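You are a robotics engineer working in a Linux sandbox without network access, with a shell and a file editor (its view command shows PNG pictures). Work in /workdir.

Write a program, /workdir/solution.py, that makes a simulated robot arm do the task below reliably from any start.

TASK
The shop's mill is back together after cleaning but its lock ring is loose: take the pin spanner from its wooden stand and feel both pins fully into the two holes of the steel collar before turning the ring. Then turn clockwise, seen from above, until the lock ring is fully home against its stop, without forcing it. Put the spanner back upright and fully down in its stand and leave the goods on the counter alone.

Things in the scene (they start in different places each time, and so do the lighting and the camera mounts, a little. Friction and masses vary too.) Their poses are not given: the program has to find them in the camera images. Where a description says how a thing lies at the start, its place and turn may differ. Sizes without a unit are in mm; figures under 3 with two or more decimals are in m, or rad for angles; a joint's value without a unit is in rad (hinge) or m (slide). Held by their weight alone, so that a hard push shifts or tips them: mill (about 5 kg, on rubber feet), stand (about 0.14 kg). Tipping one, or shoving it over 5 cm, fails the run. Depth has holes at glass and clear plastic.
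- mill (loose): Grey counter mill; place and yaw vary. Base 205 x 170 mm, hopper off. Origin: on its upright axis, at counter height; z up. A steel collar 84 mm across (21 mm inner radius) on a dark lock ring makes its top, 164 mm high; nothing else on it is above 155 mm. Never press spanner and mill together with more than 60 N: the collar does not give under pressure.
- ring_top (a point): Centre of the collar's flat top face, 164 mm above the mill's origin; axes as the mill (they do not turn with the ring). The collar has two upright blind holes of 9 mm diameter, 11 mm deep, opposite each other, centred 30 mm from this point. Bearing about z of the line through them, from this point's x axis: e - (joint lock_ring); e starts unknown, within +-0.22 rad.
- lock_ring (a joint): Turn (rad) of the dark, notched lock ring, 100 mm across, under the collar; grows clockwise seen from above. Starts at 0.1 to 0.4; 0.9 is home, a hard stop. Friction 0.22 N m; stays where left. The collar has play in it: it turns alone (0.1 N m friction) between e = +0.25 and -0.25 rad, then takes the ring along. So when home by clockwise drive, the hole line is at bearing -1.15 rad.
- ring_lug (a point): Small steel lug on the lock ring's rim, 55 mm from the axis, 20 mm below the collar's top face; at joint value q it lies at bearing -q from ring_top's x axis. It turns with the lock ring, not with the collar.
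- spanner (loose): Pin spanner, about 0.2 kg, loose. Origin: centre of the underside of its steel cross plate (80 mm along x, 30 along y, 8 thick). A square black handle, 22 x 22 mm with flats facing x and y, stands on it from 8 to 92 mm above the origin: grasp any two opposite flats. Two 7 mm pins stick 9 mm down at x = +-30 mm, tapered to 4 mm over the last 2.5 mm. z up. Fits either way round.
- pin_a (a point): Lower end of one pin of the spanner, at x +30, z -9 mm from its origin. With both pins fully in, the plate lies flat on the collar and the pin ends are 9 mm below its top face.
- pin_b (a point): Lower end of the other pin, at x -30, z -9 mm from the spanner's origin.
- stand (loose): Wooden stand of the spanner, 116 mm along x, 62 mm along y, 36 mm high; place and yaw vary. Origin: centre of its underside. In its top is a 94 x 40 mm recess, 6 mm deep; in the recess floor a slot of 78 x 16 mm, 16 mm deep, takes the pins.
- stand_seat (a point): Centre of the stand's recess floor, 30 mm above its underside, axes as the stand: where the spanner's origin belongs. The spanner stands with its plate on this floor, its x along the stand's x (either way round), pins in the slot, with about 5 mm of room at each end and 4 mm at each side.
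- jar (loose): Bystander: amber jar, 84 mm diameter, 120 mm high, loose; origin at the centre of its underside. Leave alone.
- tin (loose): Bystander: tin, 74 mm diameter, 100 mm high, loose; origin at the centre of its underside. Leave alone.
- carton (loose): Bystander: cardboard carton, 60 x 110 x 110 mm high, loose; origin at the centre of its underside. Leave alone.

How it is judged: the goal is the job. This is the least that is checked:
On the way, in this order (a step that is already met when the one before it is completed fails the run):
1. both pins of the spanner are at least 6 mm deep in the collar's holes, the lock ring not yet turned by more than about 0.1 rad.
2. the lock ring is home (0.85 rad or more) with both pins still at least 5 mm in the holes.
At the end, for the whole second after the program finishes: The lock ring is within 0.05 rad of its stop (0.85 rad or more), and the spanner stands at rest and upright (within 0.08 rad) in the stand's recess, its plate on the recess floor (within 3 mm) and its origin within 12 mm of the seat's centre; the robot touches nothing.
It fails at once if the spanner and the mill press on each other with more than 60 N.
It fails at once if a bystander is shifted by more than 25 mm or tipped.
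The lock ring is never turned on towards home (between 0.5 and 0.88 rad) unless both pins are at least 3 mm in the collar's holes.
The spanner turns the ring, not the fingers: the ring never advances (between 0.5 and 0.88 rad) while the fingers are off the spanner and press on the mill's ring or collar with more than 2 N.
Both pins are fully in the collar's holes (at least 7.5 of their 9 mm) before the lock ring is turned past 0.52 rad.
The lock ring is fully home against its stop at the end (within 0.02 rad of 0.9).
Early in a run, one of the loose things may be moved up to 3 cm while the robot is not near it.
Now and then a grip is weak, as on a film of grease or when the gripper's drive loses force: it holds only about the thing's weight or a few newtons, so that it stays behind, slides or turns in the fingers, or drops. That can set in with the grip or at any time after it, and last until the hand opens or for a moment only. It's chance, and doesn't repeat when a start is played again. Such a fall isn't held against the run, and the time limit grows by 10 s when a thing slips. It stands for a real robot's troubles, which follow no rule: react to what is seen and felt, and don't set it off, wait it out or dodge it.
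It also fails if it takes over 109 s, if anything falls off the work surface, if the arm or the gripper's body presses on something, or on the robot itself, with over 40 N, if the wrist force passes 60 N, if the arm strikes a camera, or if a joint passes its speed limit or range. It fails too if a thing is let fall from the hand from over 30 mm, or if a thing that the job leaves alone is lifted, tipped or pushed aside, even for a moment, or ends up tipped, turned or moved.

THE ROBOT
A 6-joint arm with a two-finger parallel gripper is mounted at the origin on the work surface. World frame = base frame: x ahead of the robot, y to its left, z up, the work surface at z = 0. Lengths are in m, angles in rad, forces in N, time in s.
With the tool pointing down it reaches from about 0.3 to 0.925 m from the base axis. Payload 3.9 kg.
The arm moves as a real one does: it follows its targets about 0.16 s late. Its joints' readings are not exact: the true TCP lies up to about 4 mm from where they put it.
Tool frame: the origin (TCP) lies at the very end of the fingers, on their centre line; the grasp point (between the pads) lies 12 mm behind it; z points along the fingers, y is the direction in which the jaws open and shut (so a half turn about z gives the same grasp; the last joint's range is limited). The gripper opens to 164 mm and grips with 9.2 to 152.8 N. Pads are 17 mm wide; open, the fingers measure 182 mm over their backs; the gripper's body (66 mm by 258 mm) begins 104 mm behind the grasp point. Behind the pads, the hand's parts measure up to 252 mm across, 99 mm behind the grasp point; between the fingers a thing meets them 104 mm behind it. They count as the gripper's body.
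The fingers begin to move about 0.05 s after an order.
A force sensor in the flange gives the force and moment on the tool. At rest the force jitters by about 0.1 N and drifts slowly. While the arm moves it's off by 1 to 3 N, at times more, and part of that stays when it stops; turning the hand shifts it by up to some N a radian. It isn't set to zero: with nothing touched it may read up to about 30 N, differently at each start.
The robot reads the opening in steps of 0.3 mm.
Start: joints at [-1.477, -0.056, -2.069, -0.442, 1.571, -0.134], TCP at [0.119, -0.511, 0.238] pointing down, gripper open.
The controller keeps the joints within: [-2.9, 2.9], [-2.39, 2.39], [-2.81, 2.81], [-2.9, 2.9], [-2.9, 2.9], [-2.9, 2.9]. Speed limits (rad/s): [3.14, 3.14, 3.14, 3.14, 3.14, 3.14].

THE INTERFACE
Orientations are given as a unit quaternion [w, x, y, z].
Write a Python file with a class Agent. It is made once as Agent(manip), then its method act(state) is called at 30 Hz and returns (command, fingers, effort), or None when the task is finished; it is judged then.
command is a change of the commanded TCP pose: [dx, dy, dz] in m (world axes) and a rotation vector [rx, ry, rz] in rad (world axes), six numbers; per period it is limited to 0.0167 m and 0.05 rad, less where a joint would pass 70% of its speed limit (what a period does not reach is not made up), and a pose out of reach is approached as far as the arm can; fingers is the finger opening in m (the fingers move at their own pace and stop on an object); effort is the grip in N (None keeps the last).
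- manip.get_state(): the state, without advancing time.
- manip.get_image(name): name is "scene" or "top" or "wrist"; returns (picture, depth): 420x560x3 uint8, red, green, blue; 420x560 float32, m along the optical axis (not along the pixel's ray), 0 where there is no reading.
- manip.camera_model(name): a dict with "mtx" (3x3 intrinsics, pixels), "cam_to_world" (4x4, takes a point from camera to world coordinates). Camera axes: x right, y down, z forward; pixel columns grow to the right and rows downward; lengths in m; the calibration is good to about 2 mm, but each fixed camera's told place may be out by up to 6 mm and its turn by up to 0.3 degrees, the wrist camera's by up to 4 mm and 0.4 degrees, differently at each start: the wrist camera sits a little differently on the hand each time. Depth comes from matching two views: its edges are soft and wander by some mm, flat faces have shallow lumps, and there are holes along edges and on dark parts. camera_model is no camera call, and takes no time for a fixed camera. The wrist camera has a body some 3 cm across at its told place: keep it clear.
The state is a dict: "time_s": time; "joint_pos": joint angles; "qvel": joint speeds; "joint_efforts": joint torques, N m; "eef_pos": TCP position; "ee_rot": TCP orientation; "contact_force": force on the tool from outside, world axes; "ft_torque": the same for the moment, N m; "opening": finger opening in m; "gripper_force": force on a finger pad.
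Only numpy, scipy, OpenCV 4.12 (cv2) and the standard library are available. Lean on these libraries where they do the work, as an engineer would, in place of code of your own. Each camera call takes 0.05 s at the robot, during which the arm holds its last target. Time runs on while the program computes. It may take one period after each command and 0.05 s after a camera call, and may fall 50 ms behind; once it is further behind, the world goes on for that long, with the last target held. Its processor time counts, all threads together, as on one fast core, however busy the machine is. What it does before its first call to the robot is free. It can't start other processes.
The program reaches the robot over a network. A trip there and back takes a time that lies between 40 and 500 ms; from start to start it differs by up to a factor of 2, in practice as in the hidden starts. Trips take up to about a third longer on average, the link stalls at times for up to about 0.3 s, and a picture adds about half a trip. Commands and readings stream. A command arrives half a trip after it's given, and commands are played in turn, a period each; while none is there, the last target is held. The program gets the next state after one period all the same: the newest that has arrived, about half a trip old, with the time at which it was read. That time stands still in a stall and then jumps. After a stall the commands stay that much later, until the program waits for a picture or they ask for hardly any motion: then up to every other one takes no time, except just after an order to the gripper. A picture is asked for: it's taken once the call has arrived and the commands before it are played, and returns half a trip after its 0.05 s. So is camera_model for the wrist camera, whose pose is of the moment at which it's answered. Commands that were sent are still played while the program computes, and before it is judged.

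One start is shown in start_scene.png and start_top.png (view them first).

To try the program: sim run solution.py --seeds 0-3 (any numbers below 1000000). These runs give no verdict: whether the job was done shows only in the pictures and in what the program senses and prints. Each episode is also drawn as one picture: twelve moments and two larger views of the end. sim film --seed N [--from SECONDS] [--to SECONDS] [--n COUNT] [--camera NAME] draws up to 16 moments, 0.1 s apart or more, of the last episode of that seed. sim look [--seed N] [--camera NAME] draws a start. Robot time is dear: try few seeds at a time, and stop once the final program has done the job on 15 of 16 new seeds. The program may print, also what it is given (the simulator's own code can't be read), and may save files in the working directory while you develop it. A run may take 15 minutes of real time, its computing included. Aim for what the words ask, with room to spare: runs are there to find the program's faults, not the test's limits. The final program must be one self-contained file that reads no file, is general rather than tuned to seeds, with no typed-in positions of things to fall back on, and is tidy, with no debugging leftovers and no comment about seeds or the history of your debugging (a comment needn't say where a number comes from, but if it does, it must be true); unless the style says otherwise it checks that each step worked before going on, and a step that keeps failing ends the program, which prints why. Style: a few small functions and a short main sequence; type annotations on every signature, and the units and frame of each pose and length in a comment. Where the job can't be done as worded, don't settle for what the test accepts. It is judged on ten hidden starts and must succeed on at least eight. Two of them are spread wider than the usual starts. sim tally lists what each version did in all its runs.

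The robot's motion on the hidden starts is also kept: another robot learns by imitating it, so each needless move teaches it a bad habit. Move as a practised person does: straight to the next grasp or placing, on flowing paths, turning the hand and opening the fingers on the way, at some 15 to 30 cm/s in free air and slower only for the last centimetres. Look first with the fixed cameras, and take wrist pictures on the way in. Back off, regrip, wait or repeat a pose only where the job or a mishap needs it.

View /workdir/start_scene.png

View /workdir/start_top.png

```bash
cd /workdir; ls -la; sim --help; sim run --help; sim film --help; sim look --help; nproc; python3 -c "import matplotlib; print(1)"
```

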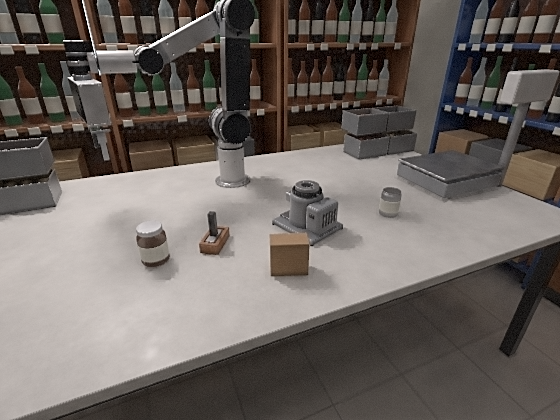

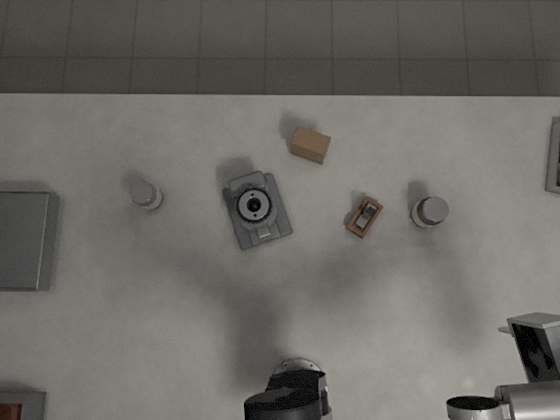

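```text
total 632
drwxr-xr-x  3 agent agent   4096 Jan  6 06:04 .
drwxr-xr-x 23 root  root    4096 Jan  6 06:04 ..
drwxr-xr-x  2 agent agent   4096 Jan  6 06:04 pics
-rw-r--r--  1 agent agent 354142 Jan  1  1970 start_scene.png
-rw-r--r--  1 agent agent 277579 Jan  1  1970 start_top.png
usage: sim [-h] {run,look,film,tally} ...

positional arguments:
  {run,look,film,tally}

options:
  -h, --help            show this help message and exit
usage: sim run [-h] [--seeds SEEDS] [--film] program

positional arguments:
  program

options:
  -h, --help     show this help message and exit
  --seeds SEEDS
  --film
usage: sim film [-h] [--seed SEED] [--from START] [--to STOP] [--n N]
                [--camera CAMERA]

options:
  -h, --help       show this help message and exit
  --seed SEED
  --from START
  --to STOP
  --n N
  --camera CAMERA
usage: sim look [-h] [--seed SEED] [--camera CAMERA]

options:
  -h, --help       show this help message and exit
  --seed SEED
  --camera CAMERA
4
Traceback (most recent call last):
  File "<string>", line 1, in <module>
    import matplotlib; print(1)
    ^^^^^^^^^^^^^^^^^
ModuleNotFoundError: No module named 'matplotlib'
```

```bash
cd /workdir; mkdir -p dev data; cat > dev/probe0.py <<'E'
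import numpy as np, pickle, time, os
class Agent:
    def __init__(s, m):
        s.m=m
    def act(s, st):
        d={'st':st}
        for n in ['top','scene','wrist']:
            t=s.m.get_state()['time_s']
            d[n]=s.m.get_image(n)+(s.m.camera_model(n),)
            print(n,t,s.m.get_state()['time_s'])
        k=len([f for f in os.listdir('/workdir/data') if f.startswith('p0')])
        pickle.dump(d,open(f'/workdir/data/p0_{k}.pkl','wb'))
        if k==0:
            print(st)
            for n in ['top','scene','wrist']: print(n,d[n][2])
        return None
E
sim run dev/probe0.py --seeds 0-5; ls data pics
```

```text
seed 0: ran (2.16 s)
  peaks (forces smoothed over 0.04 s; joint_speed as a share of its limit): {'wrist_N': 0.04, 'joint_speed': 0.0}
  printed:
    top 0.0 0.1833
    scene 0.1833 0.4333
    wrist 0.4333 0.7917
    {'time_s': 0.0, 'joint_pos': array([-1.47721272, -0.05624029, -2.06951933, -0.44137271,  1.57080084,
           -0.13423379]), 'qvel': array([ 0.00021882, -0.00075656, -0.0008542 ,  0.00035985, -0.00050698,
           -0.00035509]), 'joint_efforts': array([ 2.92907382e-02, -3.13280130e+01,  2.95980540e+01, -7.84899376e+00,
           -1.29892358e-02,  1.47113374e-02]), 'eef_pos': array([ 0.1185052 , -0.51104085,  0.2380362 ]), 'ee_rot': array([-4.01903869e-04,  7.82895739e-01, -6.22152677e-01, -3.82764129e-04]), 'contact_force': array([  4.67070522,   8.51830381, -14.23889173]), 'ft_torque': array([ 0.29934801, -0.0235648 ,  0.08497324]), 'gripper_force': 0.0, 'opening': 0.164154}
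    top {'mtx': array([[424.99659303,   0.        , 284.14443063],
           [  0.        , 424.99659303, 197.89143829],
           [  0.        ,   0.        ,   1.        ]]), 'cam_to_world': array([[-0.00729876, -0.9838181 ,  0.17902141,  0.32231421],
           [-0.99997232,  0.00692277, -0.00272491,  0.02251891],
           [ 0.00144149, -0.17903635, -0.9838414 ,  1.33361339],
           [ 0.        ,  0.        ,  0.        ,  1.        ]])}
    scene {'mtx': array([[323.28964568,   0.        , 279.65131105],
           [  0.        , 323.28964568, 204.73514266],
           [  0.        ,   0.        ,   1.        ]]), 'cam_to_world': array([[ 0.41118166,  0.43923799, -0.7987488 ,  1.42564659],
           [ 0.91154177, -0.19369798,  0.3627295 , -0.37147329],
           [ 0.00460855, -0.87724061, -0.48002883,  0.65101321],
           [ 0.        ,  0.        ,  0.        ,  1.        ]])}
    wrist {'mtx': array([[338.84865752,   0.        , 281.57987557],
           [  0.        , 338.84865752, 208.28796038],
           [  0.        ,   0.        ,   1.        ]]), 'cam_to_world': array([[-0.97419004, -0.21892823, -0.05499272,  0.13034399],
           [-0.22572692,  0.94597283,  0.23277192, -0.59583313],
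           [ 0.00106127,  0.23917742, -0.9709753 ,  0.47048179],
           [ 0.        ,  0.        ,  0.        ,  1.        ]])}
seed 1: ran (2.56 s)
  peaks (forces smoothed over 0.04 s; joint_speed as a share of its limit): {'wrist_N': 0.04, 'joint_speed': 0.0}
  printed:
    top 0.0 0.2417
    scene 0.2417 0.5917
    wrist 0.5917 1.1583
seed 2: ran (2.37 s)
  peaks (forces smoothed over 0.04 s; joint_speed as a share of its limit): {'wrist_N': 0.04, 'joint_speed': 0.0}
  printed:
    top 0.0 0.2083
    scene 0.2083 0.5167
    wrist 0.5167 0.9917
seed 3: ran (2.18 s)
  peaks (forces smoothed over 0.04 s; joint_speed as a share of its limit): {'wrist_N': 0.04, 'joint_speed': 0.0}
  printed:
    top 0.0 0.175
    scene 0.175 0.425
    wrist 0.425 0.8083
seed 4: ran (2.45 s)
  peaks (forces smoothed over 0.04 s; joint_speed as a share of its limit): {'wrist_N': 0.04, 'joint_speed': 0.0}
  printed:
    top 0.0 0.2333
    scene 0.2333 0.5583
    wrist 0.5583 1.0583
seed 5: ran (2.53 s)
  peaks (forces smoothed over 0.04 s; joint_speed as a share of its limit): {'wrist_N': 0.04, 'joint_speed': 0.0}
  printed:
    top 0.0 0.25
    scene 0.25 0.5833
    wrist 0.5833 1.1333
6 run
data:
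p0_0.pkl
p0_1.pkl
p0_2.pkl
p0_3.pkl
p0_4.pkl
p0_5.pkl

pics:
```

```bash
cd /workdir; cat > dev/v.py <<'E'
import numpy as np, pickle, cv2
from scipy.spatial.transform import Rotation as R
np.set_printoptions(precision=4,suppress=True)
rows=[];rows2=[]
for k in range(6):
    d=pickle.load(open(f'data/p0_{k}.pkl','rb'))
    im,dp,cm=d['top']
    v,u=np.mgrid[:420,:560]
    K=cm['mtx'];T=cm['cam_to_world']
    P=np.stack([(u-K[0,2])/K[0,0]*dp,(v-K[1,2])/K[1,1]*dp,dp],-1)@T[:3,:3].T+T[:3,3]
    h=cv2.applyColorMap(np.clip((P[...,2]+.02)/.2*255,0,255).astype('u1'),cv2.COLORMAP_JET);h[dp==0]=0
    rows.append(np.hstack([im[80:330,60:520,::-1],h[80:330,60:520],d['scene'][0][110:360,50:510,::-1]]))
    st=d['st'];q=st['ee_rot'];E=np.eye(4);E[:3,:3]=R.from_quat(q[[1,2,3,0]]).as_matrix();E[:3,3]=st['eef_pos']
    print(np.linalg.inv(E)@d['wrist'][2]['cam_to_world'], T[:3,3], d['scene'][2]['cam_to_world'][:3,3], d['wrist'][2]['mtx'][0])
cv2.imwrite('pics/a.png',np.vstack(rows))
im,dp,cm=d['wrist']
h=cv2.applyColorMap(np.clip(dp/.6*255,0,255).astype('u1'),cv2.COLORMAP_JET);h[dp==0]=0
cv2.imwrite('pics/b.png',np.hstack([im[...,::-1],h]))
E
python3 dev/v.py
```

View /workdir/pics/a.png

View /workdir/pics/b.png

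```text
[[-0.0001 -0.9712 -0.2381  0.085 ]
 [ 1.     -0.0004  0.0011  0.0076]
 [-0.0012 -0.2381  0.9712 -0.2325]
 [ 0.      0.      0.      1.    ]] [0.3223 0.0225 1.3336] [ 1.4256 -0.3715  0.651 ] [338.8487   0.     281.5799]
[[-0.0001 -0.9712 -0.2381  0.085 ]
 [ 1.     -0.0004  0.0012  0.0076]
 [-0.0012 -0.2381  0.9712 -0.2326]
 [ 0.      0.      0.      1.    ]] [0.3293 0.0332 1.3609] [ 1.4442 -0.3808  0.6381] [338.8487   0.     281.5799]
[[-0.0001 -0.9712 -0.2381  0.085 ]
 [ 1.     -0.0004  0.0011  0.0076]
 [-0.0012 -0.2381  0.9712 -0.2326]
 [ 0.      0.      0.      1.    ]] [0.3162 0.05   1.36  ] [ 1.445  -0.3653  0.6368] [338.8487   0.     281.5799]
[[-0.0001 -0.9712 -0.2381  0.085 ]
 [ 1.     -0.0004  0.0012  0.0076]
 [-0.0012 -0.2381  0.9712 -0.2326]
 [ 0.      0.      0.      1.    ]] [0.3048 0.0331 1.3547] [ 1.4284 -0.3929  0.6126] [338.8487   0.     281.5799]
[[-0.0001 -0.9712 -0.2381  0.085 ]
 [ 1.     -0.0004  0.0012  0.0076]
 [-0.0012 -0.2381  0.9712 -0.2326]
 [ 0.      0.      0.      1.    ]] [0.3059 0.02   1.3581] [ 1.4418 -0.3557  0.6377] [338.8487   0.     281.5799]
[[-0.0001 -0.9712 -0.2381  0.085 ]
 [ 1.     -0.0004  0.0012  0.0076]
 [-0.0012 -0.2381  0.9712 -0.2325]
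 [ 0.      0.      0.      1.    ]] [0.3148 0.0449 1.3457] [ 1.432  -0.3837  0.6369] [338.8487   0.     281.5799]
```

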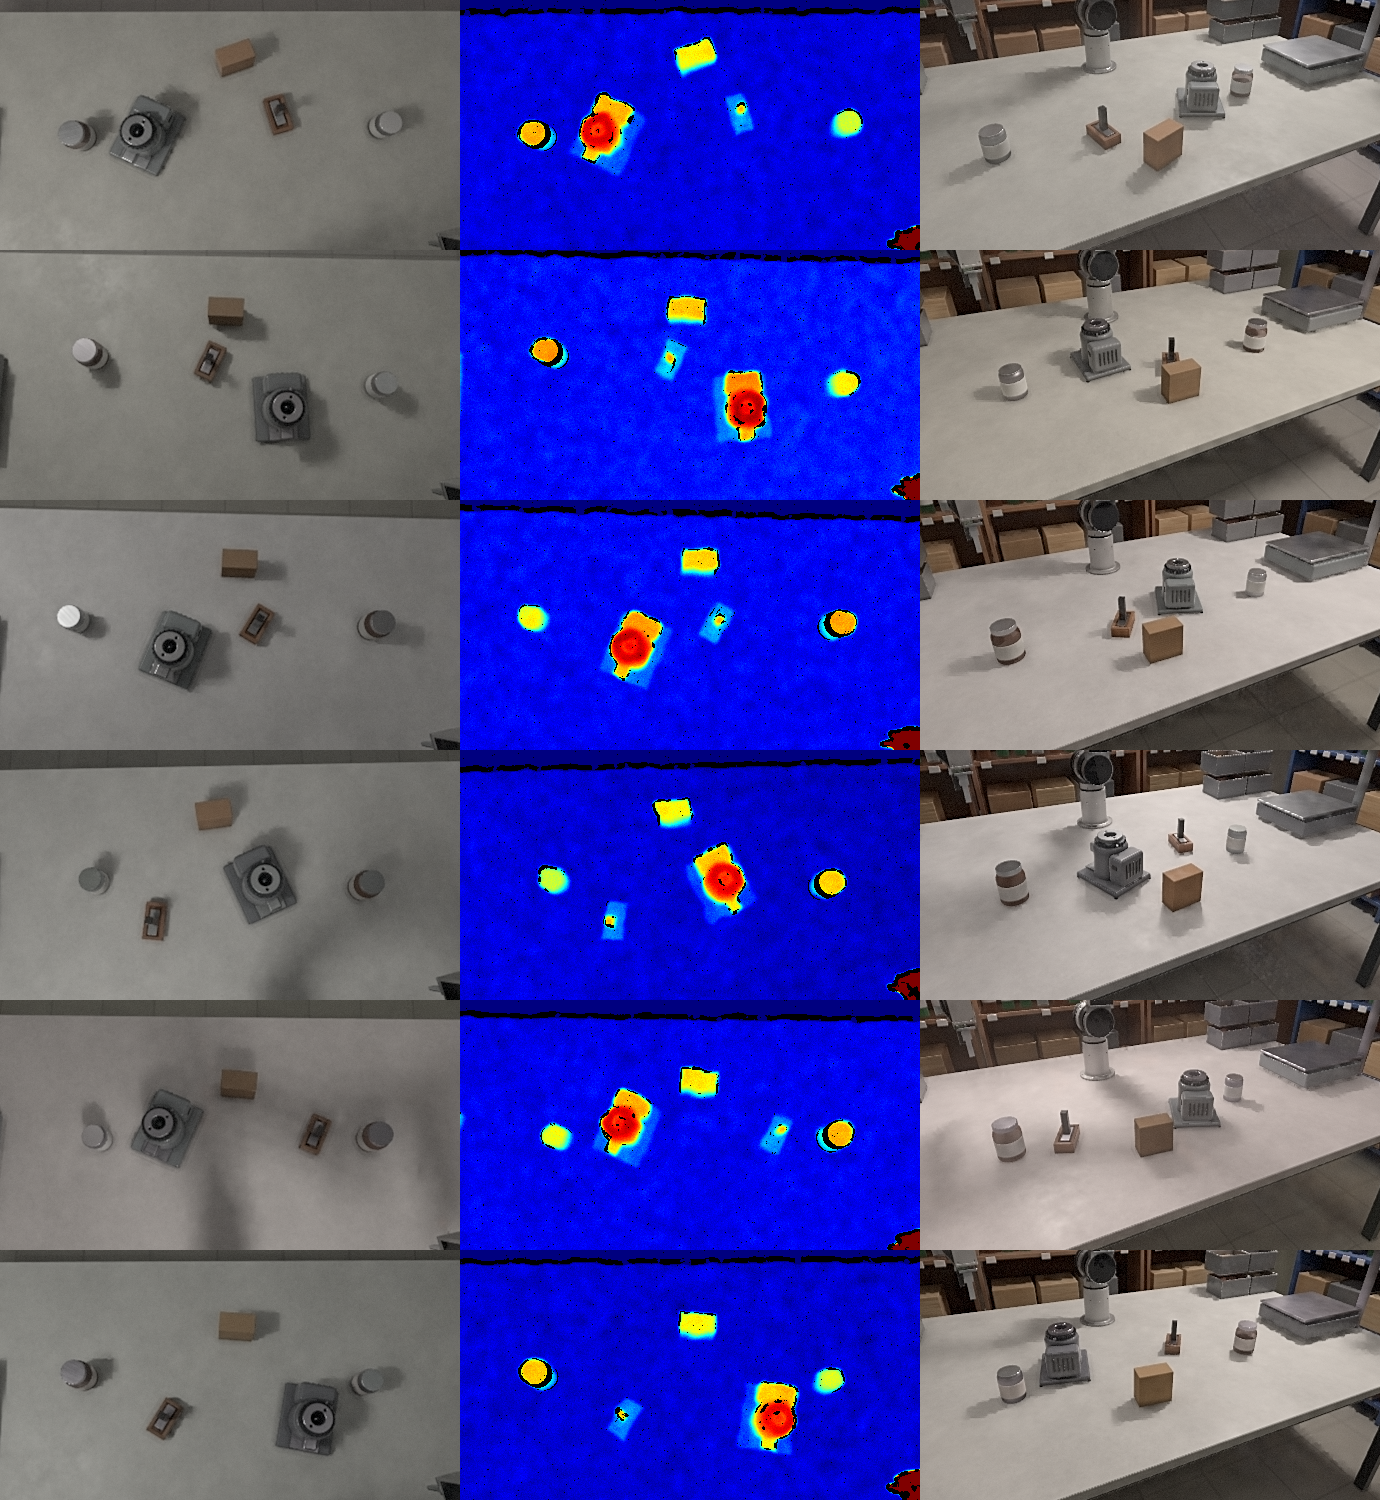

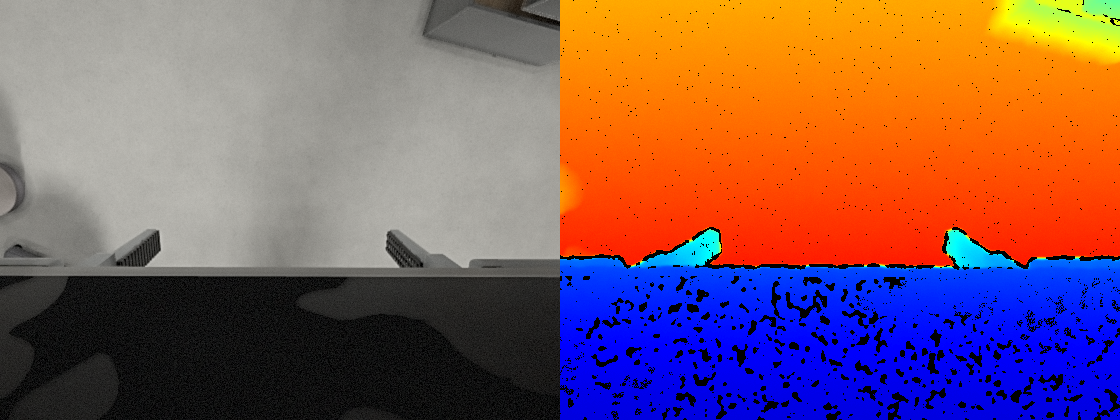

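```bash
cd /workdir; cat > dev/probe1.py <<'E'
import numpy as np, pickle, time, os, cv2
from scipy.spatial.transform import Rotation as R
from scipy import ndimage as ni
def cloud(dp,cm):
    v,u=np.mgrid[:420,:560];K=cm['mtx'];T=cm['cam_to_world']
    return np.stack([(u-K[0,2])/K[0,0]*dp,(v-K[1,2])/K[1,1]*dp,dp],-1)@T[:3,:3].T+T[:3,3]
def coarse(im,dp,cm):
    P=cloud(dp,cm);r=np.hypot(P[...,0],P[...,1]);ok=(dp>0)&(r>.3)&(r<.85)&(P[...,0]>.25)&(abs(P[...,1])<.5)
    def big(m):
        l,n=ni.label(m);return l==np.argmax(np.bincount(l.ravel())[1:])+1
    mill=P[big(ok&(P[...,2]>.15)&(P[...,2]<.18))].mean(0)
    f=im.astype(float);w=(f[...,0]-f[...,2])/(f.sum(-1)+1)>.12
    m=big(ni.binary_closing(ok&w&(P[...,2]>.015)&(P[...,2]<.045),iterations=2))
    c,(a,b),t=cv2.minAreaRect((P[m][:,:2]*1000).astype('f4'));t=np.radians(t)+(np.pi/2 if a<b else 0)
    print(mill,c,a,b,t)
    return mill,np.array(c)/1000,(t+np.pi/2)%np.pi-np.pi/2
def rot(y): return R.from_euler('z',y)*R.from_euler('x',np.pi)
class Agent:
    def __init__(s, m):
        s.m=m;s.g=s.main();s.log=[];s.pics=[];s.f=.164;s.e=None
    def act(s, st):
        s.st=st
        try: c=next(s.g)
        except StopIteration:
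            k=len([f for f in os.listdir('/workdir/data') if f.startswith('p1')])
            pickle.dump((s.log,s.pics),open(f'/workdir/data/p1_{k}.pkl','wb'));return None
        s.log.append((st,s.p.copy(),s.y))
        return c,s.f,s.e
    def move(s,p,y,T):
        p0=s.p.copy();y0=s.y;n=int(T*30)
        for i in range(1,n+1):
            u=i/n;u=u*u*(3-2*u);q=p0+(np.array(p)-p0)*u;yy=y0+(y-y0)*u
            c=np.r_[q-s.p,0,0,yy-s.y];s.p=q;s.y=yy;yield c
    def wait(s,T):
        for i in range(int(T*30)): yield np.zeros(6)
    def pic(s,n='wrist'):
        yield from s.wait(.5)
        s.pics.append(s.m.get_image(n)+(s.m.camera_model(n),s.m.get_state()))
    def main(s):
        s.p=s.st['eef_pos'].copy();s.y=s.st['joint_pos'][0]-s.st['joint_pos'][5]
        im,dp=s.m.get_image('top');cm=s.m.camera_model('top');s.pics.append((im,dp,cm,s.st))
        mill,c,t=coarse(im,dp,cm);y=t+np.pi/2;ex=np.array([np.cos(y),np.sin(y)])
        s.f=.07
        yield from s.move([*(c-.03*ex),.24],y,4);yield from s.pic()
        yield from s.move([*(c-.02*ex),.16],y,1);yield from s.pic()
        im,dp,cm,_=s.pics[-1];P=cloud(dp,cm);m=(dp>0)&(abs(P[...,2]-.122)<.008)&(np.hypot(*(P[...,:2]-c).transpose(2,0,1))<.05)
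        print(c,np.median(P[m],0));c=np.median(P[m],0)[:2]
        yield from s.move([*c,.13],y,.7)
        yield from s.move([*c,.085],y,1);yield from s.pic()
        s.f=0.;s.e=80;yield from s.wait(1);yield from s.pic()
        yield from s.move([*c,.28],y,1.5);yield from s.pic()
        y=np.pi/2-.25;ex=np.array([np.cos(y),np.sin(y)])
        yield from s.move([*(mill[:2]-.06*ex),.26],y,2);yield from s.pic()
        yield from s.move([*(mill[:2]-.03*ex),.26],y,1);yield from s.pic()
        yield from s.move([*(mill[:2]),.24],y+.8,1.5);yield from s.pic()
        f0=s.st['contact_force'].copy()
        for i in range(300):
            if s.st['contact_force'][2]-f0[2]>15: break
            s.p[2]-=.00015;yield np.array([0,0,-.00015,0,0,0])
        yield from s.wait(1);yield from s.pic()
        yield from s.move(s.p+[0,0,.03],s.y,1);yield from s.pic();yield from s.pic('scene');yield from s.pic('top')
E
sim run dev/probe1.py --seeds 0-1; ls pics
```

```text
seed 0: stopped at 7.00 s: the program stopped with an error, or used up its computing time (7.0 s)
  peaks (forces smoothed over 0.04 s; joint_speed as a share of its limit): {'wrist_N': 1.11, 'joint_speed': 0.17}
  printed:
    numpy/_core/fromnumeric.py:3860: RuntimeWarning: Mean of empty slice.
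      return _methods._mean(a, axis=axis, dtype=dtype,
    numpy/_core/_methods.py:136: RuntimeWarning: invalid value encountered in divide
      ret = um.true_divide(
    Traceback (most recent call last):
    ValueError: expected 6 finite numbers
    [0.50357593 0.25875585 0.15918925] (463.79022216796875, -101.51457214355469) 111.13114929199219 359.5120544433594 2.721594572821103
    [ 0.46379022 -0.10151457] [nan nan nan]
seed 1: ran (33.55 s)
  peaks (forces smoothed over 0.04 s; joint_speed as a share of its limit): {'wrist_N': 20.39, 'joint_speed': 0.32}
  printed:
    [ 0.49786322 -0.07986305  0.15783202] (396.01953125, 256.24481201171875) 59.31294631958008 110.32975769042969 3.0087457894592067
    [0.39601953 0.25624481] [0.39060717 0.24814808 0.11668056]
seed 0 drawn, picture: /workdir/pics/film_8_0.png
seed 1 drawn, picture: /workdir/pics/film_8_1.png
2 run
a.png
b.png
film_8_0.png
film_8_1.png
```

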